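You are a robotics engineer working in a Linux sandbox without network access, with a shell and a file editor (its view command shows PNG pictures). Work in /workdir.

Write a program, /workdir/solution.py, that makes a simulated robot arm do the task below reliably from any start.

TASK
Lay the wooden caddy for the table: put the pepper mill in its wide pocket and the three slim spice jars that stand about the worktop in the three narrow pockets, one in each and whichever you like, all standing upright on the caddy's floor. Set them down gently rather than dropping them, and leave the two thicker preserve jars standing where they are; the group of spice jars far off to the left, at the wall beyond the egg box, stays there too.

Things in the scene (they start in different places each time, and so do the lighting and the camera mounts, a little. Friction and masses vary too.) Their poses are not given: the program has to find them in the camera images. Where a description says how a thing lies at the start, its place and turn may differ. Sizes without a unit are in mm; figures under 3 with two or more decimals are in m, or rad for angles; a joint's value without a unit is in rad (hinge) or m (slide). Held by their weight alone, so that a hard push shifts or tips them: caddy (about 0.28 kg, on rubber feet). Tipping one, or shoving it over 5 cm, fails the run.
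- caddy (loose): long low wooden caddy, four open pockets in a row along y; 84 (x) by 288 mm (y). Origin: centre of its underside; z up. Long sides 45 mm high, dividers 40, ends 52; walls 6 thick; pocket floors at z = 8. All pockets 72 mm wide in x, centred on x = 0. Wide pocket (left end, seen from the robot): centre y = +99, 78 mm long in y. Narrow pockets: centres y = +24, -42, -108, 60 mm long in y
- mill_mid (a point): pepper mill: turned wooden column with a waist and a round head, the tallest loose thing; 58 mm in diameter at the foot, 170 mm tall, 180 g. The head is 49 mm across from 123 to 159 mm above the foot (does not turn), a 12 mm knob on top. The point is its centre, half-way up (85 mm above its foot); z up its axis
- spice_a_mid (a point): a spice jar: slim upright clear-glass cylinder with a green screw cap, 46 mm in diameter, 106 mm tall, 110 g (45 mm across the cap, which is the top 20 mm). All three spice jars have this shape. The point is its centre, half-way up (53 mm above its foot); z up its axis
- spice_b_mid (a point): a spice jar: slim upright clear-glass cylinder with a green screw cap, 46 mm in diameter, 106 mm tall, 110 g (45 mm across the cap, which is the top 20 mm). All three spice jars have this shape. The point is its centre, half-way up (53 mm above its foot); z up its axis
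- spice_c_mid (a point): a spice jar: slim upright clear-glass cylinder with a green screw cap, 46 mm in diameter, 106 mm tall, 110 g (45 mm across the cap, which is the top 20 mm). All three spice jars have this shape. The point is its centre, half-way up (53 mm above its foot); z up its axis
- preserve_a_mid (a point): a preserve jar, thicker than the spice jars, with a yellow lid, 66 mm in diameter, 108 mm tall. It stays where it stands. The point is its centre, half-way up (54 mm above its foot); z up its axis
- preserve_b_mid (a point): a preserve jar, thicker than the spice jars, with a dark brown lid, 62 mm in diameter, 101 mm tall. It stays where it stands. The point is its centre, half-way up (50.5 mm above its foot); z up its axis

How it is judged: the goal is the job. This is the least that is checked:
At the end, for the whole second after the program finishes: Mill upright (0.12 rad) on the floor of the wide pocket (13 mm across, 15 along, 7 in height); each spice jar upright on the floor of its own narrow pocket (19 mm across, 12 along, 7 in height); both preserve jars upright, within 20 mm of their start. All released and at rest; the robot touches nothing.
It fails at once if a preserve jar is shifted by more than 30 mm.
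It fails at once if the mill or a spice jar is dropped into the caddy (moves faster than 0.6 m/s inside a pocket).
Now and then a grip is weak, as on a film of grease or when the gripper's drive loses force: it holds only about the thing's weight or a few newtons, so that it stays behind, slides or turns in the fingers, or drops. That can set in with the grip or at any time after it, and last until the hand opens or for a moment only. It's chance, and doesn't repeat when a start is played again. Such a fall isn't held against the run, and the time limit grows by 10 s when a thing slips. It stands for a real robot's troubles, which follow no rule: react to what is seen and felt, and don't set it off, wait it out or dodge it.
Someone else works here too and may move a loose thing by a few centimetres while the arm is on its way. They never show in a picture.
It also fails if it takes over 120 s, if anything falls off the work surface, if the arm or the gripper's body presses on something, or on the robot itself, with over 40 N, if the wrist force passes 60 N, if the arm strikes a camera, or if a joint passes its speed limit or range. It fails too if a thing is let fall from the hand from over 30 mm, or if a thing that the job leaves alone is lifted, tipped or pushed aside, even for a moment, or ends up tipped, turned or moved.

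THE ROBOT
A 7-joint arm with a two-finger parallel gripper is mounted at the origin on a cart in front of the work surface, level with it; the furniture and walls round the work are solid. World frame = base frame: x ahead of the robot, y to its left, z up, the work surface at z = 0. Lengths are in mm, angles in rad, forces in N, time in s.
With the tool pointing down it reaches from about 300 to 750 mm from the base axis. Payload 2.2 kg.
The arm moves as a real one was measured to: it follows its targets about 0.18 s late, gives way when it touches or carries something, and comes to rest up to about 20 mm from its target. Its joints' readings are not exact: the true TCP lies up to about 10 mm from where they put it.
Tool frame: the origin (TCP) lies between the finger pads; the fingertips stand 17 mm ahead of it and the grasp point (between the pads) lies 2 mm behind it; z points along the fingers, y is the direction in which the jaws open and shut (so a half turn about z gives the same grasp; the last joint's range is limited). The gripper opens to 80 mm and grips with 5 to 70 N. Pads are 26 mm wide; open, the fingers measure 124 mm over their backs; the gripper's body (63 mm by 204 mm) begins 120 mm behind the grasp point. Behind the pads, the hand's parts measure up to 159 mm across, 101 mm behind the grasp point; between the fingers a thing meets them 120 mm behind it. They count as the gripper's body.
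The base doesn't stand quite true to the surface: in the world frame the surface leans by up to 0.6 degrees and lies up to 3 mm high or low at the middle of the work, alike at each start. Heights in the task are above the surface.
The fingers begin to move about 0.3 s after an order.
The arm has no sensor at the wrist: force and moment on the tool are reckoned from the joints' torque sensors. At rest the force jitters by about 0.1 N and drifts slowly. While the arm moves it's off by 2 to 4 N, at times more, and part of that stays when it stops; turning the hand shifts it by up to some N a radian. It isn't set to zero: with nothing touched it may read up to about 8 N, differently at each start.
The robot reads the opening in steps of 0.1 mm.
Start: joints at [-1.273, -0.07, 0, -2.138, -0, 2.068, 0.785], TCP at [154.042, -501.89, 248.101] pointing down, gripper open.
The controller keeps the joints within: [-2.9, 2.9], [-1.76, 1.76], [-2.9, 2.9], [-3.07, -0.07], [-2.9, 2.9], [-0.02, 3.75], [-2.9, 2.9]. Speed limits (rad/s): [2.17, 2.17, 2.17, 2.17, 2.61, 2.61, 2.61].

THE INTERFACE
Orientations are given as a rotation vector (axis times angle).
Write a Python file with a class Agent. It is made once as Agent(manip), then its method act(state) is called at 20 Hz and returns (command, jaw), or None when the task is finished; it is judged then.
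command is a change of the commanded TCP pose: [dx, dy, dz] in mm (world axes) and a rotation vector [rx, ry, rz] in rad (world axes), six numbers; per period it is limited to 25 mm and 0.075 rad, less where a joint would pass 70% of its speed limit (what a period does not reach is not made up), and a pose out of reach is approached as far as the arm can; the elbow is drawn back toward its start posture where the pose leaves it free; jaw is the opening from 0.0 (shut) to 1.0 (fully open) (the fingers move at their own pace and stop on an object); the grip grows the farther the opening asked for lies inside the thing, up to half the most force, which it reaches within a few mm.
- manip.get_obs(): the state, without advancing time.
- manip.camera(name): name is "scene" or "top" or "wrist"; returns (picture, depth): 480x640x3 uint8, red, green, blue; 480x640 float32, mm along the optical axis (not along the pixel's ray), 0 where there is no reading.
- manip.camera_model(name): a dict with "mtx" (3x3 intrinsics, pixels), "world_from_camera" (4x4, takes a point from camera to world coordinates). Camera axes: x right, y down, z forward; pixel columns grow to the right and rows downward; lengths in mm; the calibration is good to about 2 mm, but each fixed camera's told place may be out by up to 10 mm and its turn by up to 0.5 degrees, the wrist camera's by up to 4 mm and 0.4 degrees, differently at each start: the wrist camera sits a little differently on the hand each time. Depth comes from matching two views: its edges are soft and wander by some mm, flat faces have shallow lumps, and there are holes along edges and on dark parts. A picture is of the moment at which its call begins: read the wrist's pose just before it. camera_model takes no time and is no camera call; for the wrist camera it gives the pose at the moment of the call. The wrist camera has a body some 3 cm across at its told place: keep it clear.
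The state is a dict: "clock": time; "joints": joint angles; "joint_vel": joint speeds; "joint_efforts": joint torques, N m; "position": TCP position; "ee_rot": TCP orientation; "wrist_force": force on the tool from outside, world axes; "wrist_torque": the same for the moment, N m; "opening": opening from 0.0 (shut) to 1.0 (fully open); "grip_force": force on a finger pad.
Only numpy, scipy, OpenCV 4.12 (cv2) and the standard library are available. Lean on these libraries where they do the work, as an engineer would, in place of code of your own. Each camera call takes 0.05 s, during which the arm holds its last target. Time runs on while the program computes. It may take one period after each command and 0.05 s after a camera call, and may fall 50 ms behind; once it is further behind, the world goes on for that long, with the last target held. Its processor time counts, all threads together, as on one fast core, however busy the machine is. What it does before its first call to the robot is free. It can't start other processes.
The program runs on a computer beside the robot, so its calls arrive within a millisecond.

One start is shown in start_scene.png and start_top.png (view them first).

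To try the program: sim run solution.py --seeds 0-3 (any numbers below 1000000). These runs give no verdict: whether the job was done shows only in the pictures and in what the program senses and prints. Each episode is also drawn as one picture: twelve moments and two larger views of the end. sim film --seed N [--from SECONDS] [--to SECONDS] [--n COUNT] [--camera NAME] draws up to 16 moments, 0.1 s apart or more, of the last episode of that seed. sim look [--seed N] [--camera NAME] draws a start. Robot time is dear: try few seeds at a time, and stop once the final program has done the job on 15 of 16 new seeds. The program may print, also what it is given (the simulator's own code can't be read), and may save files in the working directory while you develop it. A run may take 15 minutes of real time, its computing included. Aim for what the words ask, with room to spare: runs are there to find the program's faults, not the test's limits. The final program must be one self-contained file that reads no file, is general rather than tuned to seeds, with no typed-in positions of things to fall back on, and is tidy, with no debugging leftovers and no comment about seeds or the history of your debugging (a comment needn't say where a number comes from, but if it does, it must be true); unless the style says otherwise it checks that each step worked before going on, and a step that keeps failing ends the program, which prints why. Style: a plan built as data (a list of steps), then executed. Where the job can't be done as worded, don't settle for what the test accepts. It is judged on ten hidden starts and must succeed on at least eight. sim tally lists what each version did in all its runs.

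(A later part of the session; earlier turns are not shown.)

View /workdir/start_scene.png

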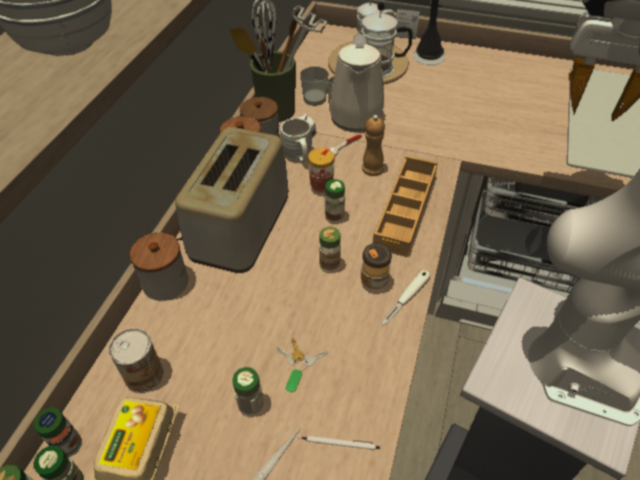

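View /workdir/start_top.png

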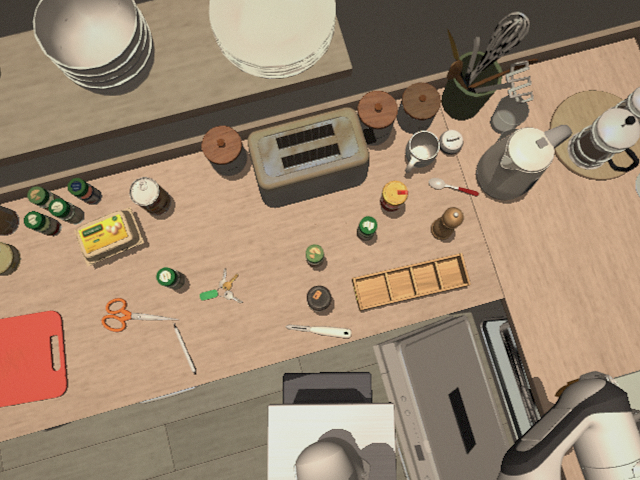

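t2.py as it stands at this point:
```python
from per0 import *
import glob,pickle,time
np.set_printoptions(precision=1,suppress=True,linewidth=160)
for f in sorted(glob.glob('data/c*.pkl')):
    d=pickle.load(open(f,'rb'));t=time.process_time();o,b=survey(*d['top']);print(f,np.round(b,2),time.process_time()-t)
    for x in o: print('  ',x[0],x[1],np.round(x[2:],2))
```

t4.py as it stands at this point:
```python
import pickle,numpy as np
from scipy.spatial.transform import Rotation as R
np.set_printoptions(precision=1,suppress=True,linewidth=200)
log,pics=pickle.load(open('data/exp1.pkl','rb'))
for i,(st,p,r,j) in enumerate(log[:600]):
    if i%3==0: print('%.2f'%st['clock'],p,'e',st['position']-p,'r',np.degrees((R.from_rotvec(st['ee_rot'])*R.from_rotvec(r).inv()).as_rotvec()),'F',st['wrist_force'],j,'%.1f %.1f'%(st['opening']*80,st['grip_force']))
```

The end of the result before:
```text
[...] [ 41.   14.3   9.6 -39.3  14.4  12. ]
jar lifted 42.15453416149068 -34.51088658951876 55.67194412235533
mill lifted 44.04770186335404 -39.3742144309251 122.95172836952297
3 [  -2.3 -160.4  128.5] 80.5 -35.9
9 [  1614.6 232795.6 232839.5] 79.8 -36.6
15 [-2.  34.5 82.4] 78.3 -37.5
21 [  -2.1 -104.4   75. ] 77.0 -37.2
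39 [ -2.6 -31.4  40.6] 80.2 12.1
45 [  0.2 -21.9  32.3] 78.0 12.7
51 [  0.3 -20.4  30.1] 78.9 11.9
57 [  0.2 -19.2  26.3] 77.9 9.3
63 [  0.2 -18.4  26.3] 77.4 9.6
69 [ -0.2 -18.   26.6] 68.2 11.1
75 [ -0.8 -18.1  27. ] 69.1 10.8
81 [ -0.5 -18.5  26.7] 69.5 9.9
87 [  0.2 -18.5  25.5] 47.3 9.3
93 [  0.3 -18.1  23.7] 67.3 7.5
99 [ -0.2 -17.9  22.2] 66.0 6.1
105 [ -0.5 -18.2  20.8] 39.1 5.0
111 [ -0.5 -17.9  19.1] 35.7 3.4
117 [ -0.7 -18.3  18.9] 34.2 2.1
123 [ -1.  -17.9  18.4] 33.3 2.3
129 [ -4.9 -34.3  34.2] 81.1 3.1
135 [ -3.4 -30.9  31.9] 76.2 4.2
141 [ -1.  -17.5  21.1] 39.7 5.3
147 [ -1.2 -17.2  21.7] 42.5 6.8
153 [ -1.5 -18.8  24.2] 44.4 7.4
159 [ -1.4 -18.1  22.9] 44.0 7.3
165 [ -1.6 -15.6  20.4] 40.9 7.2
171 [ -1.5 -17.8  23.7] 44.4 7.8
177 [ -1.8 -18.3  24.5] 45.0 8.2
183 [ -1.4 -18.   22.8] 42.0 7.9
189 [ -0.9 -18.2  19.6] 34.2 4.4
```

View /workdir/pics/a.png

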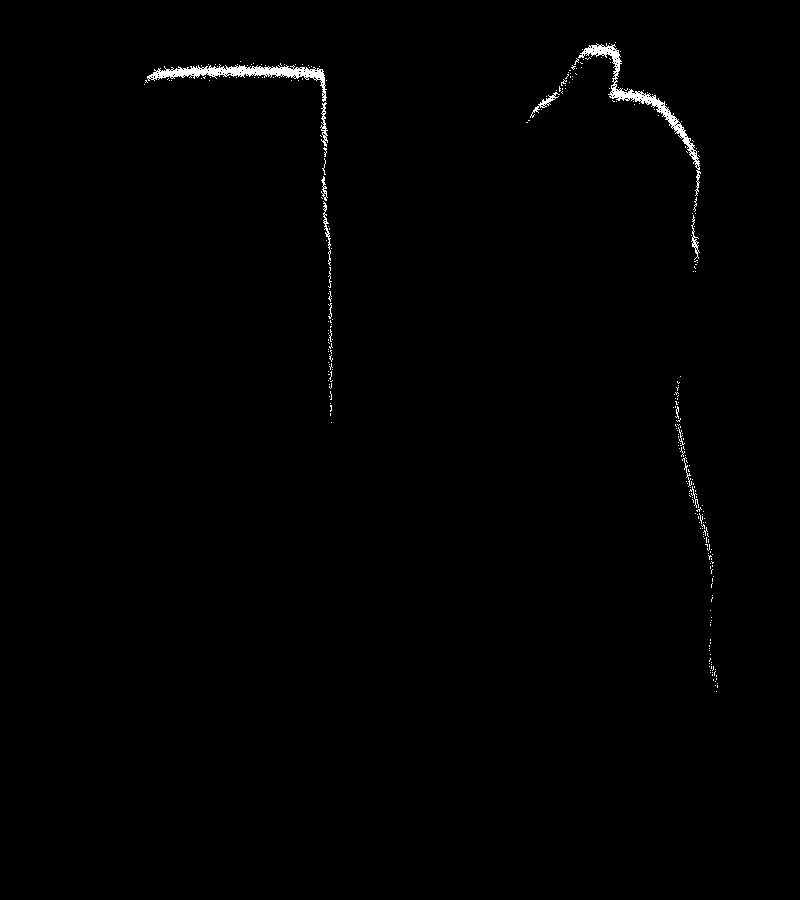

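```bash
cd /workdir; cat > solution.py <<'E'
"""Lay the caddy: the pepper mill in the wide pocket, a spice jar in each narrow one.

A survey with the top camera finds the things and turns what is still to do into a list of
steps.  Each step measures with the wrist camera, so that errors of the arm and of the cameras'
places cancel, and checks its own result.  After a failed step the hand is freed and the worktop
is surveyed anew.

Lengths are in mm.  A tool pose is [x, y, z, tilt about x, tilt about y, yaw]: all angles zero is
the tool pointing down with the wrist camera on the +x side.
"""
from collections import Counter, deque, namedtuple

import cv2
import numpy as np
from scipy import ndimage
from scipy.optimize import least_squares
from scipy.spatial.transform import Rotation

cv2.setNumThreads(1)

PERIOD = 0.05
UP = np.array([0.0, 0.0, 1.0])


class StepFailed(Exception):
    """A step did not have the result it was meant to have."""


def unit(vector):
    return vector / np.linalg.norm(vector)


def angle_between(a, b):
    return np.arccos(np.clip(a @ b, -1, 1))


def turn_onto(a, b):
    """Rotation vector of the shortest turn from direction a to direction b."""
    normal = np.cross(a, b)
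    return normal / (np.linalg.norm(normal) + 1e-12) * angle_between(a, b)


def thinned(points, count):
    return points[np.linspace(0, len(points) - 1, min(count, len(points))).astype(int)]


def orientation(pose):
    """Tool orientation of one pose or of an array of poses."""
    yaw = pose[..., 5] / 2
    zero = np.zeros_like(yaw)
    down = Rotation.from_quat(np.stack([np.cos(yaw), np.sin(yaw), zero, zero], -1))
    return Rotation.from_rotvec(np.stack([pose[..., 3], pose[..., 4], zero], -1)) * down


def yaw_middle(position):
    """The yaw that puts the last joint in the middle of its range."""
    return np.arctan2(position[1], position[0]) + np.pi / 4


def pose_from(position, matrix):
    tilt = turn_onto(-UP, matrix[:, 2])
    x_axis = Rotation.from_rotvec(-tilt).apply(matrix[:, 0].copy())
    middle = yaw_middle(position)
    yaw = middle + (np.arctan2(x_axis[1], x_axis[0]) - middle + np.pi) % (2 * np.pi) - np.pi
    return np.r_[position, tilt[:2], yaw]


def shifted(pose, offset):
    return np.r_[pose[:3] + offset, pose[3:]]


# ---------------------------------------------------------------------------------- the things

class Kind:
    """A solid of revolution, given by its profile as (radius, height) pairs."""
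    PAD = 40

    def __init__(self, name, profile, grip_heights):
        self.name, self.grip_heights = name, grip_heights
        self.radius, self.height = np.max(profile, axis=0)
        outline = np.float32(profile + [(-r, z) for r, z in reversed(profile)])
        self.distances = np.array([[-cv2.pointPolygonTest(outline, (r, z), True)
                                    for z in range(-self.PAD, int(self.height) + self.PAD)]
                                   for r in range(int(self.radius) + self.PAD)])


JAR = Kind("spice jar", [(22.6, 0), (22.6, 72), (21.6, 84), (22, 86), (22, 106)], (72, 88))
MILL = Kind("pepper mill", [(29, 0), (29, 10), (27, 20), (27.5, 39), (22.5, 57), (18.7, 78),
                            (21, 102), (24, 116), (23, 124), (24.3, 141), (19, 152), (13, 157),
                            (5, 159), (6, 164), (4, 170)], (139,))


class Body(namedtuple("Body", "kind foot axis")):
    """A jar or the mill at some place, in the world or in the tool frame."""

    def at(self, height):
        return self.foot + height * self.axis

    @property
    def lean(self):
        return angle_between(self.axis, UP)

    def to_tool(self, position, matrix):
        return Body(self.kind, (self.foot - position) @ matrix, self.axis @ matrix)

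    def to_world(self, position, matrix):
        return Body(self.kind, matrix @ self.foot + position, matrix @ self.axis)

    def distance(self, points):
        """Signed distance of points from the surface."""
        offset = points - self.foot
        along = offset @ self.axis
        across = np.sqrt(np.maximum(np.einsum("ij,ij->i", offset, offset) - along ** 2, 0))
        return ndimage.map_coordinates(self.kind.distances, [across, along + Kind.PAD],
                                       order=1, mode="nearest")

    def support(self, points):
        """How many of the points lie on the surface."""
        return np.count_nonzero(np.abs(self.distance(points)) < 2.5)

    def fitted(self, points, gates=(12, 4)):
        """This body moved onto the points around it, or None if there are too few."""
        body, pivot = self, 0.75 * self.kind.height
        points = points[np.linalg.norm(points - self.at(self.kind.height / 2), axis=1)
                        < self.kind.height / 2 + 35]
        for gate in gates:
            near = thinned(points[np.abs(body.distance(points)) < gate], 700)
            if len(near) < 80:
                return None
            across = np.linalg.svd(body.axis[None])[2][1:]

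            def moved(x, start=body, across=across):
                axis = unit(start.axis + x[3:] @ across / 50)
                return Body(start.kind, start.at(pivot) + x[:3] - pivot * axis, axis)

            body = moved(least_squares(lambda x: np.r_[moved(x).distance(near), 0.3 * x[3:]],
                                       np.zeros(5), loss="soft_l1", f_scale=0.7, ftol=1e-3,
                                       max_nfev=15).x)
        return body


Pocket = namedtuple("Pocket", "kind y length")
POCKETS = (Pocket(JAR, -108, 60), Pocket(JAR, -42, 60), Pocket(JAR, 24, 60), Pocket(MILL, 99, 78))
POCKET_WIDTH, POCKET_FLOOR, CADDY_HEIGHT = 72, 8, 52
# The caddy's boards as (x, y, half size in x, half size in y, height); mirrored in x.
WALLS = ([(39, 0, 3, 144, 45)] + [(0, y, 42, 3, CADDY_HEIGHT) for y in (-141, 141)]
         + [(0, y, 42, 3, 40) for y in (-75, -9, 57)])


def caddy_distances():
    """Signed distance from the caddy and the worktop under it, on a 1 mm grid."""
    x, y, z = np.ogrid[0:75, -175:176, -15:70]
    table = z + 0.0 * (x + y)
    for cx, cy, half_x, half_y, height in WALLS + [(0, 0, 42, 144, POCKET_FLOOR)]:
        gaps = np.broadcast_arrays(abs(x - cx) - half_x, abs(y - cy) - half_y, z - height)
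        table = np.minimum(table, np.linalg.norm(np.maximum(gaps, 0), axis=0)
                           + np.minimum(np.max(gaps, axis=0), 0))
    return table


class Caddy(namedtuple("Caddy", "origin angles")):
    """The caddy's origin and its roll, pitch and yaw."""
    DISTANCES = caddy_distances()

    @property
    def matrix(self):
        return Rotation.from_euler("xyz", self.angles).as_matrix()

    def local(self, points):
        return (points - self.origin) @ self.matrix

    def floor(self, pocket):
        return self.origin + self.matrix @ [0, pocket.y, POCKET_FLOOR]

    def distance(self, points):
        x, y, z = self.local(points).T
        return ndimage.map_coordinates(self.DISTANCES, [abs(x), y + 175, z + 15],
                                       order=1, mode="nearest")

    def holds(self, pocket, body, slack):
        """Whether the body stands upright on the floor of that pocket."""
        error = np.abs(self.local(body.foot) - [0, pocket.y, POCKET_FLOOR])
        room = [POCKET_WIDTH / 2 - body.kind.radius, pocket.length / 2 - body.kind.radius, 0]
        return body.kind is pocket.kind and body.lean < 0.1 and np.all(error < np.add(room, slack))

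    def fitted(self, points):
        """The caddy moved onto the points, and the share of wall-high points that it explains."""
        local = self.local(points)
        around = (abs(local[:, 0]) < 65) & (abs(local[:, 1]) < 165) & (local[:, 2] < 60)
        walls = thinned(points[around & (local[:, 2] > 20)], 900)
        flats = thinned(points[around & (abs(local[:, 2]) <= 20)], 400)
        if len(walls) < 150:
            return self, 0.0
        used = np.vstack([walls, flats])

        def moved(x):
            return Caddy(self.origin + x[:3], self.angles + x[3:] / 100)

        x = np.zeros(6)
        for scale in (3.0, 1.0):
            x = least_squares(lambda x: np.r_[moved(x).distance(used), x[3:5]], x,
                              loss="cauchy", f_scale=scale, ftol=1e-3, max_nfev=15).x
        return moved(x), np.mean(np.abs(moved(x).distance(walls)) < 2.5)


# ---------------------------------------------------------------------------------- seeing

REACH = (300, 790)


class View:
    """One picture as a cloud of world points."""

    def __init__(self, manip, name, stride, correction=0.0):
        model = manip.camera_model(name)
        picture, depth = manip.camera(name)
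        self.intrinsics = model["mtx"] / [[stride], [stride], [1]]
        self.matrix = model["world_from_camera"][:3, :3]
        self.position = model["world_from_camera"][:3, 3] + correction
        # Soft depth edges give points in mid-air, so pixels on a steep step are left out.
        box = np.ones((3, 3), np.uint8)
        step = cv2.dilate(depth, box) - cv2.erode(np.where(depth > 0, depth, np.float32(1e5)), box)
        self.valid = ((depth > 0) & (step < 3 + 0.025 * depth))[::stride, ::stride]
        self.depth, self.picture = depth[::stride, ::stride], picture[::stride, ::stride]
        rows, columns = np.indices(self.depth.shape)
        rays = np.stack([columns, rows, np.ones_like(rows)], -1).reshape(-1, 3)
        rays = rays @ (self.matrix @ np.linalg.inv(self.intrinsics)).T
        self.cloud = rays.reshape(*self.depth.shape, 3) * self.depth[..., None] + self.position

    @property
    def points(self):
        return self.cloud[self.valid]

    def green(self):
        hsv = cv2.cvtColor(np.ascontiguousarray(self.picture), cv2.COLOR_RGB2HSV)
        return cv2.inRange(hsv, (35, 60, 12), (95, 255, 255)) > 0

    def level(self):
        """Shift the points up or down so that the worktop lies at z = 0."""
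        points = thinned(self.points, 40000)
        points = points[(abs(points[:, 2]) < 35) & (np.hypot(*points[:, :2].T) < REACH[1])]
        plane = least_squares(lambda c: points[:, :2] @ c[:2] / 500 + c[2] - points[:, 2],
                              [0, 0, np.median(points[:, 2])], loss="cauchy", f_scale=3).x
        self.cloud[..., 2] -= self.cloud[..., :2] @ plane[:2] / 500 + plane[2]

    def shows(self, points):
        """Which of the points are in the picture and not hidden behind something."""
        pixels = (points - self.position) @ self.matrix @ self.intrinsics.T
        depth = np.maximum(pixels[:, 2], 1e-3)
        cells = (pixels[:, 1::-1] / depth[:, None]).T
        nearest = cv2.morphologyEx(np.ascontiguousarray(self.depth), cv2.MORPH_CLOSE,
                                   np.ones((5, 5), np.uint8))
        seen = ndimage.map_coordinates(nearest, cells, order=0, cval=0.0)
        return (pixels[:, 2] > 30) & (seen > 0) & (depth < seen + 20)


def blobs(mask, least):
    """The connected parts of a mask with at least that many pixels, as index arrays."""
    count, labels, stats, _ = cv2.connectedComponentsWithStats(mask.astype(np.uint8))
    return [np.nonzero(labels == i) for i in range(1, count) if stats[i, cv2.CC_STAT_AREA] >= least]


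def find_standing(view):
    """The upright spice jars and the mill within reach, known by the height and size of the top."""
    found, green, height = [], view.green(), view.cloud[..., 2]
    for kind, low, high in ((JAR, 88, 135), (MILL, 137, 400)):
        for blob in blobs(view.valid & (height > low) & (height < high), 40):
            points = view.cloud[blob]
            centre, radius = cv2.minEnclosingCircle(np.float32(points[:, :2]))
            top = np.percentile(points[:, 2], 85)
            if not (13 < radius < 30 and REACH[0] < np.hypot(*centre) < REACH[1]):
                continue
            if kind is JAR and green[blob].mean() > 0.2 and top > 94:
                found.append(Body(JAR, np.r_[centre, top - JAR.height], UP))
            elif kind is MILL and 146 < top < 190:
                found.append(Body(MILL, np.r_[centre, top - 160], UP))
    return found


def find_caddy(points, guess=None):
    """Match the pattern of the caddy's walls against the points, near the guess if there is one.

    Returns the caddy and the share of its walls that was seen.
    """
    cell, half = 3.0, 56
    if guess is None:
        centre, spans, yaws = np.array([520.0, 0.0]), (70, 190), np.radians(np.arange(-60, 61, 3))
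    else:
        centre, spans = guess.origin[:2], (20, 20)
        yaws = guess.angles[2] + np.radians(np.arange(-15, 16, 3))
    shape = 2 * (np.array(spans) + half) + 1
    index = np.rint((points[:, :2] - centre) / cell).astype(int) + shape // 2
    inside = np.all((index >= 0) & (index < shape), axis=1) & (points[:, 2] > -20)
    points, index = points[inside], index[inside]
    worktop = np.percentile(points[:, 2], 20)
    heights = np.full(shape, -99, np.float32)
    np.maximum.at(heights, tuple(index.T), np.float32(points[:, 2] - worktop))
    tall = cv2.dilate(heights, np.ones((7, 7), np.uint8)) > CADDY_HEIGHT + 12
    evidence = np.float32((np.clip((heights - 13) / 12, 0, 1) - 0.3) * ((heights > -99) & ~tall))

    x, y = np.mgrid[-half:half + 1, -half:half + 1] * cell
    away = np.hypot(*np.ogrid[-spans[0]:spans[0] + 1, -spans[1]:spans[1] + 1]) * cell
    best = (-np.inf, None)
    for yaw in yaws:
        across, along = x * np.cos(yaw) + y * np.sin(yaw), y * np.cos(yaw) - x * np.sin(yaw)
        gap = np.min([np.maximum(abs(abs(across) - cx) - hx, abs(along - cy) - hy)
                      for cx, cy, hx, hy, _ in WALLS], axis=0)
        walls = np.clip(1 - gap / 4, 0, 1)
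        pattern = np.float32(walls - 0.3 * ((gap > 9) & (gap < 20)))
        score = cv2.matchTemplate(evidence, pattern, cv2.TM_CCORR) / walls.sum()
        if guess is not None:
            score -= 3e-4 * away
        peak = np.unravel_index(score.argmax(), score.shape)
        if score[peak] > best[0]:
            origin = np.r_[centre + (np.array(peak) - spans) * cell, worktop]
            best = (score[peak], Caddy(origin, np.array([0, 0, yaw])))
    return best[1], best[0]


# ---------------------------------------------------------------------------------- the robot

LINKS = ((0, 333, 0), (0, 0, -1), (0, 316, 1), (82.5, 0, 1), (-82.5, 384, -1), (0, 0, 1), (88, 0, 1))
LAST_JOINT_TO_TCP = 295.3
WRIST_TOP, WRIST_RADIUS = 380, 48
JOINT_LOW = np.array([-2.9, -1.76, -2.9, -3.07, -2.9, -0.02, -2.9])
JOINT_HIGH = np.array([2.9, 1.76, 2.9, -0.07, 2.9, 3.75, 2.9])
JOINT_SPEED = 1.1
YAW_RANGE = 2.55
FULL_OPENING, WORK_OPENING, FINGERTIP = 80.0, 70.0, 17.0


def forward(joints):
    """Places of the joints, and the TCP's position, orientation and Jacobian."""
    frame, origins, axes = np.eye(4), [], []
    for (a, d, quarter), joint in zip(LINKS, joints):
        c, s, ca, sa = np.cos(joint), np.sin(joint), 1 - abs(quarter), quarter
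        frame = frame @ np.array([[c, -s, 0, a], [s * ca, c * ca, -sa, -sa * d],
                                  [s * sa, c * sa, ca, ca * d], [0, 0, 0, 1]])
        origins.append(frame[:3, 3])
        axes.append(frame[:3, 2])
    origins, axes = np.array(origins), np.array(axes)
    position = origins[-1] + LAST_JOINT_TO_TCP * axes[-1]
    matrix = frame[:3, :3] @ Rotation.from_rotvec([0, 0, -np.pi / 4]).as_matrix()
    return origins, position, matrix, np.hstack([np.cross(axes, position - origins) / 1000, axes]).T


def hand_discs(opening):
    """The hand as discs (x, y, z, radius) in the tool frame, each the underside of a part."""
    finger = [(9, FINGERTIP, 15), (16, -25, 15), (24, -55, 16)]
    discs = [(0, side * (opening / 2 + y), z, r) for y, z, r in finger for side in (-1, 1)]
    discs += [(0, y, -98, 32) for y in (-50, 0, 50)] + [(0, y, -122, 36) for y in (-70, 70)]
    return np.array(discs + [(65, 8, -148, 28), (0, 0, -188, 55), (0, 0, -295, 70)], float)


def body_discs(body):
    return np.array([(*body.at(h), body.kind.radius) for h in (0, body.kind.height / 2)])


class Arm:
    """Tracks a reference pose, with PI feedback against the joints' friction and sag."""
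    GAIN, INTEGRAL_GAIN = 0.7, 2.8
    DELAYS = np.array([0.10, 0.15, 0.20, 0.25])
    ERROR_LIMIT = np.array([6, 6, 6, 0.05, 0.05, 0.05])
    INTEGRAL_LIMIT = np.array([20, 20, 20, 0.15, 0.15, 0.15])

    def __init__(self, state):
        self.sense(state)
        self.posture = self.joints.copy()
        self.reference = pose_from(self.position, self.matrix)
        self.commanded = self.position, orientation(self.reference)
        self.history = deque([np.r_[self.clock, self.reference]], 12)
        self.integral, self.integrating = np.zeros(6), np.ones(6)
        self.jaw = FULL_OPENING

    def sense(self, state):
        self.clock, self.joints = state["clock"], state["joints"]
        self.position, self.force = state["position"], state["wrist_force"]
        self.matrix = Rotation.from_rotvec(state["ee_rot"]).as_matrix()
        self.opening, self.grip = state["opening"] * FULL_OPENING, state["grip_force"]

    def error(self, pose):
        turn = Rotation.from_matrix(orientation(pose).as_matrix() @ self.matrix.T)
        return np.r_[pose[:3] - self.position, turn.as_rotvec()]

    def command(self):
        times, *past = np.array(self.history).T
        due = np.array([np.interp(self.clock - self.DELAYS, times, p).mean() for p in past])
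        self.history.append(np.r_[self.clock, self.reference])
        error = np.clip(self.error(due), -3 * self.ERROR_LIMIT, 3 * self.ERROR_LIMIT)
        self.integral += (self.INTEGRAL_GAIN * PERIOD * self.integrating
                          * np.clip(error, -self.ERROR_LIMIT, self.ERROR_LIMIT))
        self.integral = np.clip(self.integral, -self.INTEGRAL_LIMIT, self.INTEGRAL_LIMIT)
        offset = self.integral + self.GAIN * error
        position, rotation = self.commanded
        shift = self.reference[:3] + offset[:3] - position
        turn = (Rotation.from_rotvec(offset[3:]) * orientation(self.reference)
                * rotation.inv()).as_rotvec()
        step = np.r_[shift, turn]
        # Stay within what the controller carries out in full, so the commanded pose is known.
        joint_step = np.linalg.pinv(forward(self.joints)[3]) @ np.r_[shift / 1000, turn]
        step /= max(1, np.linalg.norm(shift) / 24, np.linalg.norm(turn) / 0.072,
                    np.abs(joint_step).max() / (1.3 * PERIOD))
        self.commanded = position + step[:3], Rotation.from_rotvec(step[3:]) * rotation
        return step, self.jaw / FULL_OPENING

    def solve(self, poses, joints=None):
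        """Joint angles along closely spaced poses, with the elbow drawn to its start posture."""
        joints, path = self.joints if joints is None else joints, []
        for pose, goal in zip(poses, orientation(poses).as_matrix()):
            for _ in range(2):
                _, position, matrix, jacobian = forward(joints)
                error = np.r_[(pose[:3] - position) / 1000,
                              Rotation.from_matrix(goal @ matrix.T).as_rotvec()]
                inverse = jacobian.T @ np.linalg.inv(jacobian @ jacobian.T + 1e-4 * np.eye(6))
                pull = 0.02 * (self.posture - joints)
                joints = joints + pull + inverse @ (error - jacobian @ pull)
            path.append(joints)
        return np.array(path)

    def move(self, waypoints, speed, watch=None, max_force=20.0):
        """Lead the reference smoothly through the waypoints, calling watch on the way."""
        poses = [self.reference]
        for waypoint in waypoints:
            change = waypoint - poses[-1]
            count = int(max(np.linalg.norm(change[:3]) / 30, np.linalg.norm(change[3:]) / 0.15)) + 1
            poses += list(np.linspace(poses[-1], waypoint, count + 1)[1:])
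        poses = np.array(poses)
        changes = np.diff(poses, axis=0)
        spans = np.max([np.linalg.norm(changes[:, :2], axis=1) / speed,
                        np.abs(changes[:, 2]) / min(speed, 170),
                        np.linalg.norm(changes[:, 3:], axis=1) / 1.0,
                        np.abs(np.diff(self.solve(poses), axis=0)).max(axis=1) / JOINT_SPEED], axis=0)
        times = np.r_[0, np.cumsum(spans + 1e-6)]
        blend = np.linspace(-min(0.45, 0.15 + times[-1] / 3), 0, 9)
        elapsed, before, force = 0.0, self.clock - PERIOD, self.force
        while elapsed < times[-1] - blend[0]:
            elapsed += min(self.clock - before, 2 * PERIOD)
            before = self.clock
            self.reference = np.array([np.interp(elapsed + blend, times, p).mean() for p in poses.T])
            yield
            if np.linalg.norm(self.force - force) > max_force:
                self.stop()
                raise StepFailed("the hand met something on its way")
            if watch:
                watch()

    def stop(self):
        self.reference = np.r_[self.position, self.reference[3:]]

    def wait(self, seconds, until=None):
        end = self.clock + seconds
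        while self.clock < end - 1e-6 and not (until and until()):
            yield

    def settle(self, tolerance, timeout=1.0):
        """Wait until the tool is that near to its reference sideways, and twice that in height."""
        def arrived():
            error = self.error(self.reference)
            return np.hypot(*error[:2]) < tolerance and abs(error[2]) < 2 * tolerance
        yield from self.wait(0.25)
        yield from self.wait(timeout, arrived)

    def covers(self, points):
        """Which points may belong to the robot itself."""
        origins = forward(self.joints)[0]
        bones = np.vstack([[0, 0, 0], origins, self.position - 150 * self.matrix[:, 2]])
        mask = self.hand_covers(points, margin=25)
        for start, end in zip(bones[:-1], bones[1:]):
            bone = end - start
            along = np.clip((points - start) @ bone / (bone @ bone + 1e-9), 0, 1)
            mask |= np.linalg.norm(points - start - along[:, None] * bone, axis=1) < 150
        return mask

    def hand_covers(self, points, margin=0.0):
        x, y, z = ((points - self.position) @ self.matrix).T
        return ((abs(x) < 19 + margin) & (z < FINGERTIP + 5 + margin) & (z > -190)
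                & (abs(y) > self.opening / 2 - 2 - margin)
                & (abs(y) < self.opening / 2 + 25 + margin - 0.5 * np.minimum(z, 0)))


class Obstacles:
    """What stands on the worktop, as heights on a grid, and the shelf that hangs over it."""
    CELL, LAYER, LAYERS = 4.0, 6.0, 60
    CORNER, SHAPE = np.array([-100.0, -760.0]), (260, 380)
    AMPLE = 50.0

    def __init__(self):
        self.points = np.empty((0, 3))
        self.layers = None
        self.shelf, self.shelf_height = None, np.inf

    def cells(self, points):
        index = ((points[..., :2] - self.CORNER) / self.CELL).astype(int)
        return tuple(np.clip(index[..., i], 0, self.SHAPE[i] - 1) for i in range(2))

    def distance_from(self, mask):
        return self.CELL * cv2.distanceTransform((~mask).astype(np.uint8), cv2.DIST_L2, 5)

    def footprint(self, points):
        mask = np.zeros(self.SHAPE, bool)
        mask[self.cells(points)] = True
        return mask

    def note_shelf(self, points):
        high = points[points[:, 2] > 480]
        if len(high):
            mask = ndimage.binary_opening(self.footprint(high), np.ones((3, 3)))
            self.shelf = self.distance_from(mask)
            self.shelf_height = np.percentile(high[mask[self.cells(high)], 2], 5) - 30

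    def update(self, view):
        """Replace what the view shows by its points, and keep what it does not show."""
        points = view.points
        points = points[(points[:, 2] > 18) & (points[:, 2] < self.LAYER * self.LAYERS)]
        points = np.vstack([self.points[~view.shows(self.points)], points])
        points = points[np.argsort(-points[:, 2])]
        highest = np.unique(np.ravel_multi_index(self.cells(points), self.SHAPE), return_index=True)
        self.points, self.layers = points[highest[1]], None

    def remove(self, body):
        self.points, self.layers = self.points[body.distance(self.points) > 10], None

    def clearance(self, poses, discs):
        """Least distance to an obstacle at each pose, up to AMPLE; height counts double."""
        if self.layers is None:
            heights = np.zeros(self.SHAPE)
            heights[self.cells(self.points)] = self.points[:, 2]
            self.layers = np.array([self.distance_from(heights > i * self.LAYER)
                                    for i in range(self.LAYERS + 1)])
        matrices = orientation(poses).as_matrix()
        centres = poses[:, None, :3] + discs[:, :3] @ matrices.transpose(0, 2, 1)
        tilt = np.hypot(matrices[:, 0, 2], matrices[:, 1, 2])
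        bottom = centres[..., 2] - 0.7 * tilt[:, None] * discs[:, 3]
        rows, columns = self.cells(centres)
        least = np.full(len(poses), self.AMPLE)
        for drop in range(0, 25, 6):
            layer = np.clip((bottom - drop) / self.LAYER, 0, self.LAYERS).astype(int)
            aside = np.maximum(self.layers[layer, rows, columns] - discs[:, 3], 0)
            least = np.minimum(least, np.hypot(aside.min(axis=1), 2 * drop))
        if self.shelf is not None:
            top = poses[:, :3] - WRIST_TOP * matrices[:, :, 2]
            aside = np.maximum(self.shelf[self.cells(top)] - WRIST_RADIUS, 0)
            below = np.maximum(self.shelf_height - top[:, 2] - WRIST_RADIUS * tilt, 0)
            least = np.minimum(least, 2 * np.hypot(aside, below))
        return least

    def risk(self, poses, discs):
        """The cost of passing close to something, in seconds that a detour may take instead."""
        clearance = self.clearance(poses, discs)
        return ((self.AMPLE - clearance) / 15) ** 2 + 1000 * (clearance < 4)

    def route(self, start, goal, discs, least_rise=0.0):
        """Waypoints up from the start, over one more point, to a clear pose above the goal."""
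        def stack(pose, lowest):
            return np.array([shifted(pose, h * UP) for h in np.arange(lowest, 220, 20)
                             if h == lowest or pose[2] + h < 340])

        def costs(starts, ends):
            samples = np.linspace(starts[:, None], ends[None], 20, axis=2).reshape(-1, 6)
            radius = np.hypot(samples[:, 0], samples[:, 1])
            risk = self.risk(samples, discs) + np.maximum(REACH[0] - radius, 0) / 5
            risk += np.maximum(np.hypot(radius - 88, samples[:, 2] - 38) - 680, 0) / 5
            length = np.linalg.norm(starts[:, None, :3] - ends[None, :, :3], axis=2)
            return length / 200 + risk.reshape(*length.shape, -1).max(axis=2)

        ups, downs = stack(start, least_rise), stack(goal, 0.0)
        aside = np.cross(UP, goal[:3] - start[:3])
        aside = aside / max(np.linalg.norm(aside), 100)
        lowest = min(ups[0, 2], downs[0, 2])
        vias = np.array([shifted(start + share * (goal - start), offset * aside)
                         for share in (0.25, 0.5, 0.75) for offset in (0, -70, 70)])
        vias = np.array([np.r_[via[:2], z, via[3:]] for via in vias
                         for z in np.arange(lowest, max(lowest + 1, 320), 30)])
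        first = costs(ups, vias) + (ups[:, 2:3] - start[2]) / 170
        second = costs(vias, downs) + (downs[:, 2] - goal[2]) / 170
        total = first.min(axis=0) + second.min(axis=1)
        via = total.argmin()
        if total[via] > 1000:
            raise StepFailed("there is no free way for the hand")
        return [ups[first[:, via].argmin()], vias[via], downs[second[via].argmin()]]


# ---------------------------------------------------------------------------------- the job

Step = namedtuple("Step", "action task", defaults=[None])
TRANSFER = ("approach", "grasp", "lift", "carry", "insert", "release", "check")
RECOVERY = [Step("free_hand"), Step("withdraw"), Step("survey")]
MAX_FAILURES = 4


class Task:
    """One thing to be brought to one pocket."""

    def __init__(self, body, pocket):
        self.body, self.pocket, self.grasp = body, pocket, None


class Agent:
    def __init__(self, manip):
        self.manip, self.arm = manip, None
        self.obstacles = Obstacles()
        self.camera_correction = np.zeros(3)
        self.caddy = None
        self.held, self.gripped = None, None
        self.last_look = 0.0
        self.plan = deque([Step("calibrate"), Step("survey")])
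        self.program = self.execute()

    def act(self, state):
        self.arm = self.arm or Arm(state)
        self.arm.sense(state)
        try:
            next(self.program)
        except StopIteration:
            return None
        return self.arm.command()

    def execute(self):
        failures = Counter()
        while self.plan:
            step = self.plan.popleft()
            try:
                yield from getattr(self, step.action)(step.task)
            except StepFailed as failure:
                print(f"{self.arm.clock:.1f} s: {step.action} failed: {failure}")
                failures[step.action] += 1
                if failures[step.action] >= MAX_FAILURES:
                    print(f"Giving up: {step.action} failed {MAX_FAILURES} times.")
                    return
                self.plan = deque(RECOVERY)
        print(f"{self.arm.clock:.1f} s: the mill and the three jars stand in their pockets.")

    # ---- looking

    def look(self, stride=2):
        """A wrist picture without the fingers; the arm's readings are of the same moment."""
        arm = self.arm
        arm.sense(self.manip.get_obs())
        view = View(self.manip, "wrist", stride, arm.matrix @ self.camera_correction)
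        view.valid &= ~arm.hand_covers(view.cloud.reshape(-1, 3)).reshape(view.valid.shape)
        self.last_look = arm.clock
        return view

    def locate(self, task):
        """Find the task's thing again, which may have been moved, and map what is around it."""
        view, old = self.look(), task.body
        guesses = [body for body in find_standing(view) if body.kind is old.kind
                   and np.linalg.norm((body.foot - old.foot)[:2]) < 65]
        guess = min(guesses, key=lambda body: np.linalg.norm(body.foot - old.foot), default=None)
        body = guess and guess.fitted(view.points)
        if body is None:
            raise StepFailed(f"the {old.kind.name} is not where it was")
        task.body = body
        self.obstacles.update(view)
        self.obstacles.remove(body)
        return np.linalg.norm(body.at(body.kind.height) - old.at(body.kind.height))

    def measure_held(self, view):
        """Update where the thing sits in the fingers."""
        arm, kind = self.arm, self.held.kind
        points = (view.points - arm.position) @ arm.matrix
        points = points[np.linalg.norm(points, axis=1) < kind.height + 30]
        sample = thinned(points, 500)
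        turns = Rotation.from_rotvec([[0, a, 0] for a in (0, -0.3, 0.3, -0.6, 0.6)]).as_matrix()
        guess = max((self.held.to_world(slide * UP, turn) for turn in turns for slide in (0, 8, 16, 26)),
                    key=lambda body: np.count_nonzero(np.abs(body.distance(sample)) < 5))
        held = guess.fitted(points, gates=(8, 3))
        if held is None:
            raise StepFailed(f"the {kind.name} is not seen in the hand")
        self.held = held

    def watch_grip(self, view=None):
        """Fail if the grip has gone weak or the thing has slid or turned in it."""
        arm, name = self.arm, self.held.kind.name
        if arm.opening < 25:
            self.held = None
            raise StepFailed(f"the {name} has fallen from the hand")
        if arm.grip < 15:
            raise StepFailed(f"the grip on the {name} has gone weak")
        if view is None and arm.clock - self.last_look < 0.3:
            return
        self.measure_held(view or self.look(stride=4))
        if (abs(self.held.foot[2] - self.gripped.foot[2]) > 6
                or angle_between(self.held.axis, self.gripped.axis) > 0.15):
            raise StepFailed(f"the {name} is slipping in the hand")

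    def locate_caddy(self, search=True):
        """Measure the held thing and the caddy in one picture, and map what is around."""
        view = self.look()
        if self.held:
            self.watch_grip(view)
            held = self.held.to_world(self.arm.position, self.arm.matrix)
            view.valid[view.valid] = held.distance(view.points) > 6
        points = view.points
        guess = find_caddy(points, self.caddy)[0] if search else self.caddy
        caddy, explained = guess.fitted(points)
        if explained < 0.5:
            raise StepFailed("the caddy is not where it was")
        self.caddy = caddy
        self.obstacles.update(view)
        return view

    # ---- choosing poses

    def choose_grasp(self, body):
        """The pose round the body with the most room, for the least turning of the hand."""
        yaws = yaw_middle(body.foot) + np.arange(-YAW_RANGE, YAW_RANGE, 0.15)
        tilt = turn_onto(UP, body.axis)[:2] if body.lean > 0.1 else np.zeros(2)
        poses = np.array([np.r_[body.at(height), tilt, yaw] for height in body.kind.grip_heights
                          for yaw in np.r_[yaws, np.clip(self.arm.reference[5], yaws[0], yaws[-1])]])
        cost = (self.obstacles.risk(poses, hand_discs(WORK_OPENING))
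                + 0.03 * (poses[:, 2] - poses[0, 2])
                + 0.4 * abs(poses[:, 5] - self.arm.reference[5])
                + 0.3 * abs(poses[:, 5] - self.caddy.angles[2] - np.pi / 2))
        return poses[cost.argmin()], cost.min()

    def standing_pose(self, foot, yaw):
        """The tool pose that holds the thing upright with its foot at that point."""
        pose = np.r_[0.0, 0, 0, 0, 0, yaw]
        pose[3:5] = turn_onto(orientation(pose).apply(self.held.axis), UP)[:2]
        pose[:3] = foot - orientation(pose).apply(self.held.foot)
        return pose

    def placing_yaw(self, pocket):
        """Jaws across the caddy, or as near to that as the things around allow."""
        floor = self.caddy.floor(pocket)
        turns = np.array([0, -0.25, 0.25, -0.5, 0.5])
        yaws = self.caddy.angles[2] + np.r_[np.pi / 2 + turns, -np.pi / 2 + turns]
        poses = np.array([self.standing_pose(floor, yaw) for yaw in yaws])
        cost = (self.obstacles.risk(poses, hand_discs(WORK_OPENING))
                + np.r_[2 * abs(turns), 2 * abs(turns) + 2]
                + 1e4 * (abs(yaws - yaw_middle(floor)) > YAW_RANGE))
        return yaws[cost.argmin()]

    def loaded_discs(self):
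        return np.vstack([hand_discs(self.arm.opening), body_discs(self.held)])

    # ---- the steps

    def calibrate(self, _):
        """Correct the wrist camera's told place by where it sees the two fingers."""
        arm = self.arm
        points = (View(self.manip, "wrist", 2).points - arm.position) @ arm.matrix
        points = points[(points[:, 2] > -55) & (points[:, 2] < -20) & (abs(points[:, 1]) < 70)]
        middles = []
        for finger in (points[points[:, 1] > 0], points[points[:, 1] < 0]):
            if len(finger) < 100:
                raise StepFailed("the wrist camera does not see the fingers")
            x = np.percentile(finger[:, 0], [2, 90]).mean()
            middles.append([x, np.median(finger[abs(finger[:, 0] - x) < 6, 1]), 0])
        self.camera_correction = -np.mean(middles, axis=0)
        yield

    def survey(self, _):
        """See from above what is still to do, and plan it."""
        view = View(self.manip, "top", 1)
        view.level()
        view.valid[view.valid] = ~self.arm.covers(view.points)
        if self.obstacles.shelf is None:
            self.obstacles.note_shelf(view.points)
        self.obstacles.update(view)
        caddy, seen = find_caddy(view.points, self.caddy)
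        if seen < (0.25 if self.caddy is None else 0.08):
            raise StepFailed("the caddy is not to be seen")
        self.caddy = caddy
        loose, empty = find_standing(view), []
        for pocket in POCKETS:
            rest = [body for body in loose if not caddy.holds(pocket, body, (9, 9, 15))]
            if len(rest) == len(loose):
                empty.append(pocket)
            loose = rest
        tasks = []
        for pocket in empty:
            bodies = [body for body in loose if body.kind is pocket.kind]
            if not bodies:
                raise StepFailed(f"no {pocket.kind.name} is to be seen for an empty pocket")
            body = min(bodies, key=lambda body: np.linalg.norm(body.foot - caddy.origin))
            loose = [other for other in loose if other is not body]
            tasks.append(Task(body, pocket))
        self.plan.extend(Step(action, task) for task in tasks for action in TRANSFER)
        if tasks:
            self.plan.extend([Step("withdraw"), Step("survey")])
        yield

    def approach(self, task):
        """Go to above the thing, until it is seen right below the hand."""
        arm = self.arm
        arm.jaw = WORK_OPENING
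        for attempt in range(4):
            remembered = self.obstacles.points
            self.obstacles.remove(task.body)
            task.grasp = self.choose_grasp(task.body)[0]
            self.obstacles.points, self.obstacles.layers = remembered, None
            above = np.r_[task.grasp[:2], task.body.kind.height + 65, task.grasp[3:]]
            if attempt == 0:
                route = self.obstacles.route(arm.reference, above, hand_discs(WORK_OPENING))
            else:
                route = [np.r_[above[:2], arm.reference[2], above[3:]]]
            yield from arm.move(route, 330)
            yield from arm.wait(0.2)
            if self.locate(task) < 20:
                return
        raise StepFailed(f"the {task.body.kind.name} does not stay in one place")

    def grasp(self, task):
        arm, kind = self.arm, task.body.kind
        pose, cost = self.choose_grasp(task.body)
        if cost > 1000:
            raise StepFailed(f"there is no room for the fingers round the {kind.name}")
        height = (pose[:3] - task.body.foot) @ task.body.axis
        ready = kind.height + FINGERTIP + 10

        def pose_at(level):
            return np.r_[task.body.at(level), pose[3:]]

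        yield from arm.move([np.r_[pose_at(ready)[:2], arm.reference[2], pose[3:]], pose_at(ready)], 120)
        for level, tolerance in ((ready, 4.0), (height, 3.0)):
            for _ in range(4):
                if np.linalg.norm(pose_at(level) - arm.reference) > 1:
                    yield from arm.move([pose_at(level)], 90, max_force=10)
                yield from arm.settle(tolerance - 1)
                self.locate(task)
                error = arm.error(pose_at(level))
                if np.hypot(*error[:2]) < tolerance and abs(error[2]) < 5:
                    break
            else:
                raise StepFailed(f"the hand does not line up with the {kind.name}")
        arm.jaw, arm.integrating = 0.0, np.zeros(6)
        yield from arm.wait(1.2, lambda: arm.grip > 28)
        yield from arm.wait(0.1)
        arm.integrating = np.ones(6)
        if not 35 < arm.opening < 56:
            raise StepFailed(f"the fingers did not close on the {kind.name}")
        self.held = task.body.to_tool(arm.position, arm.matrix)
        self.measure_held(self.look())
        self.gripped = self.held
        self.watch_grip()

    def lift(self, task):
        """Raise the thing a little and see that it comes along."""
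        arm = self.arm
        yield from arm.move([shifted(arm.reference, 22 * UP)], 70, self.watch_grip)
        yield from arm.wait(0.15)
        view = self.look()
        self.watch_grip(view)

    def carry(self, task):
        """Bring the thing to above its pocket, wherever the caddy is by then."""
        arm = self.arm
        for _ in range(4):
            floor = self.caddy.floor(task.pocket)
            above = self.standing_pose(floor + (CADDY_HEIGHT + 15) * UP, self.placing_yaw(task.pocket))
            route = self.obstacles.route(arm.reference, above, self.loaded_discs())
            yield from arm.move(route, 220, self.watch_grip)
            yield from arm.wait(0.2)
            self.locate_caddy()
            if np.linalg.norm((self.caddy.floor(task.pocket) - floor)[:2]) < 20:
                return
        raise StepFailed("the caddy does not stay in one place")

    def insert(self, task):
        """Line the foot up with the pocket just above the rim, then lower it to the floor."""
        arm, yaw = self.arm, self.placing_yaw(task.pocket)

        def pose_at(height):
            return self.standing_pose(self.caddy.floor(task.pocket) + height * UP, yaw)

        def foot_error():
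            foot = self.held.to_world(arm.position, arm.matrix).foot
            return self.caddy.local(foot) - [0, task.pocket.y, POCKET_FLOOR]

        ready = CADDY_HEIGHT - POCKET_FLOOR + 10
        route = [np.r_[pose_at(ready)[:2], arm.reference[2], pose_at(ready)[3:]], pose_at(ready)]
        for _ in range(5):
            yield from arm.move(route, 120, self.watch_grip)
            yield from arm.settle(1.8)
            self.locate_caddy()
            if np.all(np.abs(foot_error()[:2]) < 2.8):
                break
            route = [pose_at(ready)]
        else:
            raise StepFailed("the thing does not line up with its pocket")
        yield from arm.move([pose_at(8)], 60, max_force=8)
        yield from self.touch_down(8)
        self.measure_held(self.look())
        if foot_error()[2] > 6:
            raise StepFailed("the thing did not get down to the pocket's floor")

    def touch_down(self, gap):
        """Lower slowly until the thing's foot, about that gap above the ground, is felt to land."""
        arm = self.arm
        yield from arm.wait(0.1)
        force, lowest = arm.force[2], arm.reference[2] - gap - 8
        arm.integrating[2] = 0
        while arm.force[2] - force < 3.0 and arm.reference[2] > lowest:
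            arm.reference = shifted(arm.reference, -20 * PERIOD * UP)
            yield
        arm.reference[2] = max(arm.reference[2], arm.position[2] - 2)
        yield from arm.wait(0.15)
        arm.integrating[2] = 1

    def release(self, _):
        """Open the hand and take it off the thing."""
        arm = self.arm
        body = self.held.to_world(arm.position, arm.matrix)
        arm.jaw, arm.integrating = WORK_OPENING, np.zeros(6)
        yield from arm.wait(1.2, lambda: arm.opening > WORK_OPENING - 4)
        self.held, arm.integrating = None, np.ones(6)
        if arm.opening < WORK_OPENING - 8:
            raise StepFailed("the hand does not open")
        rise = body.at(body.kind.height)[2] + FINGERTIP + 25 - arm.reference[2]
        yield from arm.move([shifted(arm.reference, max(rise, 20) * UP)], 130)

    def check(self, task):
        """See that the thing stands in its pocket by itself."""
        yield from self.arm.wait(0.15)
        view, kind = self.look(), task.body.kind
        self.obstacles.update(view)
        body = Body(kind, self.caddy.floor(task.pocket), UP).fitted(view.points)
        if body is None or not self.caddy.holds(task.pocket, body, (4, 4, 6)):
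            raise StepFailed(f"the {kind.name} does not stand in its pocket")

    def free_hand(self, _):
        arm = self.arm
        arm.integrating = np.ones(6)
        arm.stop()
        if self.held and arm.opening > 25:
            foot = self.held.to_world(arm.position, arm.matrix).foot
            yield from arm.move([self.standing_pose(np.r_[foot[:2], 6], arm.reference[5])], 150)
            yield from self.touch_down(8)
            yield from self.release(None)
        self.held = None
        yield from arm.move([np.r_[arm.reference[:2], max(arm.reference[2], 160), arm.reference[3:]]], 130)

    def withdraw(self, _):
        """Draw the arm back out of the top camera's view of the worktop."""
        arm = self.arm
        position = np.r_[(REACH[0] + 10) * unit(arm.reference[:2]), 220]
        goal = np.r_[position, 0, 0, arm.reference[5]]
        yield from arm.move(self.obstacles.route(arm.reference, goal, hand_discs(arm.opening)), 330)
        yield from arm.wait(0.3)
E
cat > dev_tail.py <<'E'

# ---- development wrapper
import pickle as _pk, os as _os, time as _tm
np.set_printoptions(precision=1, suppress=True, linewidth=200)
_Base = Agent
class _M:
    def __init__(s, m): s.m=m; s.pics=[]; s.tag=''
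    def get_obs(s): return s.m.get_obs()
    def camera_model(s, n): return s.m.camera_model(n)
    def camera(s, n):
        st=s.m.get_obs(); mod=s.m.camera_model(n); r=s.m.camera(n); s.pics.append((s.tag,n,st,mod,r[0],r[1])); return r
class Agent(_Base):
    def __init__(s, m):
        s.log=[]; super().__init__(_M(m))
        for name in dir(_Base):
            if name in TRANSFER+("free_hand","withdraw","survey","calibrate","stand_up","put_down"): setattr(s,name,s._wrap(name))
    def _wrap(s,name):
        f=getattr(_Base,name)
        def g(task):
            s.manip.tag=name; t=s.arm.clock
            yield from f(s,task)
            x=''
            if name=='calibrate': x=s.camera_correction
            if name=='survey': x=(s.caddy.origin,round(s.caddy.angles[2],2),[(p.task.body.kind.name[0],p.task.body.foot,round(p.task.body.lean,1)) for p in s.plan if p.action=='approach'])
            if name=='grasp': x=(s.arm.reference[:3],round(s.arm.reference[5],2),'held',s.held.foot,np.degrees(s.held.axis[:2]),'clr',s.obstacles.clearance(s.arm.reference[None],hand_discs(70)))
            if name=='carry': x=(s.arm.reference[:3],round(s.arm.reference[5],2))
            if name=='insert': x=('foot',s.caddy.local(s.held.to_world(s.arm.position,s.arm.matrix).foot)-[0,task.pocket.y,8])
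            if name not in('lift','release','check','approach','withdraw') or _V: print('%5.1f %s %.1fs'%(s.arm.clock,name,s.arm.clock-t),str(x).replace('array','').replace('np.float64',''))
        return g
    def act(s, st):
        try: r=super().act(st)
        except Exception:
            import traceback; print(traceback.format_exc()); r=None
        s.log.append((st,s.arm.reference.copy(),s.arm.integral.copy(),s.manip.tag,s.held))
        if r is None or (st['clock']>118 and len(s.log)%100==0):
            key=int(abs(s.manip.m.camera_model('top')['world_from_camera'][0][3])*1000)
            print('log',key); _pk.dump((s.log,s.manip.pics),open('/workdir/data/r%d.pkl'%key,'wb'))
        return r
_V=False
E
cat > t7.py <<'E'
import pickle,glob,time,numpy as np
from solution import *
np.set_printoptions(precision=2,suppress=True,linewidth=200)
class M:
    def __init__(s,d): s.d=d
    def get_obs(s): return s.d['st']
    def camera_model(s,n): return s.d[n][0]
    def camera(s,n): return s.d[n][1:]
for f in sorted(glob.glob('data/c*.pkl')):
    d=pickle.load(open(f,'rb'));a=Agent(M(d));a.arm=Arm(d['st']);a.plan.clear()
    list(a.calibrate(None));t=time.process_time();list(a.survey(None));t1=time.process_time()
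    v=View(a.manip,'top',1);v.level()
    print(a.camera_correction,a.caddy,find_caddy(v.points)[1],a.obstacles.shelf_height,round(t1-t,2),len(a.plan))
    b=a.plan[0].task.body;t=time.process_time();r=a.obstacles.route(a.arm.reference,np.r_[b.foot[:2],171,0,0,0],hand_discs(70));print(np.array(r)[:,:3].ravel(),time.process_time()-t)
log,pics=pickle.load(open('data/exp1.pkl','rb'))
c=Caddy(np.array([467.5,-307.5,0]),np.array([0,0,.05]))
for tag,st,m,im,dp in pics:
    a=Agent(M({'st':st,'wrist':(m,im,dp)}));a.arm=Arm(st);t=time.process_time();v=a.look();t1=time.process_time()
    bs=find_standing(v);print(tag,round(t1-t,3),[(b.kind.name[0],b.foot,(b.fitted(v.points) or b)[1:]) for b in bs[:2]])
    if tag in('caddy','jar over','mill over','jar down'):
        t=time.process_time();g,s=find_caddy(v.points,c);print('   ',g,s,g.fitted(v.points),time.process_time()-t)
    if 'over' in tag or 'held' in tag:
        k=JAR if 'jar' in tag else MILL;a.held=Body(k,np.array([0,0,k.grip_heights[0]+0.]),-UP);t=time.process_time();a.measure_held(a.look(4));print('   ',a.held[1:],time.process_time()-t)
E
OMP_NUM_THREADS=1 python3 t7.py
```

```text
[ 0.8  -1.07 -0.  ] Caddy(origin=array([532.  , 276.  ,  -1.47]), angles=array([ 0.  ,  0.  , -0.21])) 0.671854311961226 583.0036439153214 0.4 30
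[ 153.67 -500.66  246.79  337.28 -284.97  231.    520.89  -69.28  211.  ] 0.09095550500000016
[ 1.67 -0.43 -0.  ] Caddy(origin=array([475.  , 243.  ,  -1.36]), angles=array([ 0.  ,  0.  , -0.21])) 0.5915897109057522 584.9235315660388 0.3 30
[ 153.67 -500.67  246.79  265.56 -395.75  231.    601.23  -81.    171.  ] 0.09078755900000024
[ 0.19  2.86 -0.  ] Caddy(origin=array([ 466.  , -198.  ,   -1.51]), angles=array([0.  , 0.  , 0.21])) 0.5804393829282315 587.5842506436568 0.28 30
[ 153.67 -500.66  246.78  261.81 -463.21  231.    586.24 -350.83  171.  ] 0.10737978399999992
[-1.09  0.09 -0.  ] Caddy(origin=array([ 466.  , -306.  ,   -1.34]), angles=array([0.  , 0.  , 0.05])) 0.6573735168072241 584.6695594496721 0.31 30
[ 153.67 -500.66  246.79  270.   -462.35  231.    619.01 -347.41  171.  ] 0.1158628140000002
[-2.11 -0.   -0.  ] Caddy(origin=array([466.  , 198.  ,  -1.33]), angles=array([ 0.  ,  0.  , -0.21])) 0.5861596912918381 582.0398684548842 0.3 30
[ 153.67 -500.67  246.79  235.26 -379.31  231.    480.01  -15.26  171.  ] 0.10790292899999976
[-3.89 -0.8  -0.  ] Caddy(origin=array([ 451.  , -219.  ,   -1.27]), angles=array([ 0. ,  0. , -0.1])) 0.6266585939298313 582.872697639108 0.31 30
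[ 153.67 -500.66  246.78  235.   -368.27  231.    478.98   28.91  171.  ] 0.11857003799999966
caddy 0.007 [('s', array([ 622.97, -348.68,    8.28]), (array([ 620.56, -348.49,    7.63]), array([0.  , 0.02, 1.  ])))]
    Caddy(origin=array([ 455.5 , -283.5 ,    3.86]), angles=array([0.  , 0.  , 0.05])) 0.5052164853404465 (Caddy(origin=array([ 454.45, -286.14,    6.53]), angles=array([-0.03,  0.01,  0.05])), np.float64(0.99)) 0.039274494000000715
jar high 0.006 [('s', array([ 630.42, -175.34,    9.84]), (array([ 628.38, -174.96,    8.77]), array([ 0.03, -0.01,  1.  ]))), ('s', array([538.61, -29.32,   5.4 ]), (array([545.15, -33.2 ,   4.83]), array([-0.07,  0.03,  1.  ])))]
jar low 0.005 [('s', array([ 626.57, -158.44,    8.32]), (array([ 624.82, -158.58,    6.58]), array([ 0.06, -0.14,  0.99]))), ('s', array([536.8 , -25.34,   5.79]), (array([542.96, -27.49,   5.17]), array([-0.04,  0.02,  1.  ])))]
jar low2 0.005 [('s', array([ 627.28, -159.09,    4.88]), (array([ 627.5 , -166.01,    7.11]), array([ 0.06, -0.06,  1.  ]))), ('s', array([537.76, -24.48,   5.92]), (array([543.62, -25.06,   5.28]), array([-0.05,  0.  ,  1.  ])))]
jar around 0.005 [('s', array([537.27, -22.94,   5.89]), (array([541.9 , -25.34,   5.36]), array([-0.04,  0.02,  1.  ]))), ('p', array([605.81, -58.09,   3.64]), (array([596.86, -52.18,   5.56]), array([ 0.1 , -0.05,  0.99])))]
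jar held 0.005 [('s', array([538.  , -22.46,   6.06]), (array([542.35, -23.24,   5.43]), array([-0.04,  0.01,  1.  ]))), ('p', array([609.67, -57.5 ,   4.92]), (array([605.53, -52.92,   6.44]), array([ 0.04, -0.05,  1.  ])))]
    (array([11.16,  0.35, 74.01]), array([-0.02, -0.  , -1.  ])) 0.01474344900000002
jar lifted 0.005 [('s', array([ 631.71, -174.46,    9.89]), (array([ 630.41, -172.72,    9.01]), array([0.02, 0.  , 1.  ]))), ('p', array([612.5 , -64.5 ,   5.64]), (array([609.76, -56.8 ,   7.23]), array([ 0.02, -0.05,  1.  ])))]
jar over 0.005 [('s', array([ 608.61, -344.55,    4.72]), (array([ 613.74, -343.51,    3.77]), array([ 0.07, -0.  ,  1.  ]))), ('p', array([ 474.34, -405.37,   22.24]), (array([ 472.09, -396.56,   25.79]), array([ 0.01, -0.07,  1.  ])))]
    Caddy(origin=array([ 452.5 , -280.5 ,    5.72]), angles=array([0.  , 0.  , 0.05])) 0.18583913592983198 (Caddy(origin=array([ 452.91, -283.7 ,    4.55]), angles=array([-0.03,  0.01,  0.06])), np.float64(0.9977777777777778)) 0.0380158530000001
    (array([11.15, -0.29, 74.08]), array([-0.02,  0.  , -1.  ])) 0.01493198799999984
jar down 0.005 [('s', array([ 606.85, -345.7 ,   -3.54]), (array([ 609.9 , -343.4 ,    2.82]), array([ 0.12, -0.  ,  0.99]))), ('p', array([ 475.31, -408.94,    7.55]), (array([ 472.15, -394.47,   12.96]), array([ 0.02, -0.11,  0.99])))]
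    Caddy(origin=array([ 452.5 , -280.5 ,    5.59]), angles=array([0.  , 0.  , 0.05])) 0.1877089271164395 (Caddy(origin=array([ 452.91, -283.39,    4.3 ]), angles=array([-0.03,  0.01,  0.05])), np.float64(0.9955555555555555)) 0.037969003999999806
jar free 0.005 []
mill high 0.005 [('s', array([ 629.45, -177.06,    9.17]), (array([ 631.33, -172.99,    8.22]), array([-0.01, -0.04,  1.  ]))), ('p', array([611.1 , -67.42,   4.32]), (array([614.35, -70.06,   5.77]), array([-0.02,  0.02,  1.  ])))]
mill low 0.005 [('s', array([ 631.61, -175.35,    9.13]), (array([ 634.44, -172.65,    8.33]), array([-0.03, -0.02,  1.  ]))), ('p', array([612.26, -65.64,   4.44]), (array([614.45, -67.41,   5.99]), array([-0.02,  0.01,  1.  ])))]
mill low2 0.005 [('s', array([ 628.8 , -175.01,    9.07]), (array([ 630.56, -172.92,    8.31]), array([-0.  , -0.02,  1.  ]))), ('p', array([612.76, -66.13,   4.5 ]), (array([614.39, -66.98,   6.19]), array([-0.02,  0.01,  1.  ])))]
mill around 0.005 [('s', array([ 629.62, -173.59,    8.8 ]), (array([ 632.24, -172.01,    8.05]), array([-0.02, -0.01,  1.  ]))), ('p', array([709.7 , -34.25,   8.44]), (array([694.19, -39.39,   5.22]), array([0.07, 0.01, 1.  ])))]
mill held 0.005 [('s', array([ 628.67, -174.  ,    8.91]), (array([ 631.87, -172.19,    8.19]), array([-0.01, -0.  ,  1.  ]))), ('p', array([708.28, -29.7 ,   7.57]), (array([693.09, -34.93,   5.17]), array([0.07, 0.02, 1.  ])))]
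    (array([ 24.38,   1.02, 132.31]), array([-0.16, -0.01, -0.99])) 0.01772080599999981
mill lifted 0.005 [('s', array([ 630.31, -178.22,    9.34]), (array([ 633.39, -174.3 ,    8.53]), array([-0.03, -0.03,  1.  ]))), ('p', array([627.66, -72.32,  -4.78]), (array([637.98, -76.83,   5.92]), array([-0.01,  0.03,  1.  ])))]
mill over 0.005 [('s', array([ 623.36, -176.18,    5.78]), (array([ 624.68, -177.92,    4.98]), array([0.02, 0.02, 1.  ]))), ('p', array([ 460.61, -201.73,   -7.3 ]), (array([ 458.55, -194.67,   -1.81]), array([ 0.01, -0.1 ,  1.  ])))]
    Caddy(origin=array([ 458.5 , -283.5 ,    3.17]), angles=array([0.  , 0.  , 0.05])) 0.27138162209074396 (Caddy(origin=array([ 459.05, -283.98,    8.9 ]), angles=array([-0.03,  0.  ,  0.06])), np.float64(0.9766666666666667)) 0.034839121000000084
    (array([  1.8 ,  -2.21, 131.99]), array([-0.01,  0.01, -1.  ])) 0.015891940000000382
mill down 0.007 [('s', array([ 619.18, -173.08,    5.25]), (array([ 623.01, -174.81,    4.34]), array([0.04, 0.  , 1.  ])))]
mill free 0.007 [('s', array([ 620.71, -173.42,    5.34]), (array([ 624.19, -174.81,    4.58]), array([0.03, 0.  , 1.  ])))]
end 0.005 [('s', array([ 628.63, -178.45,    5.52]), (array([ 623.66, -179.03,    4.72]), array([0.01, 0.01, 1.  ])))]
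/workdir/solution.py:497: RuntimeWarning: overflow encountered in multiply
  return self.CELL * cv2.distanceTransform((~mask).astype(np.uint8), cv2.DIST_L2, 5)
```

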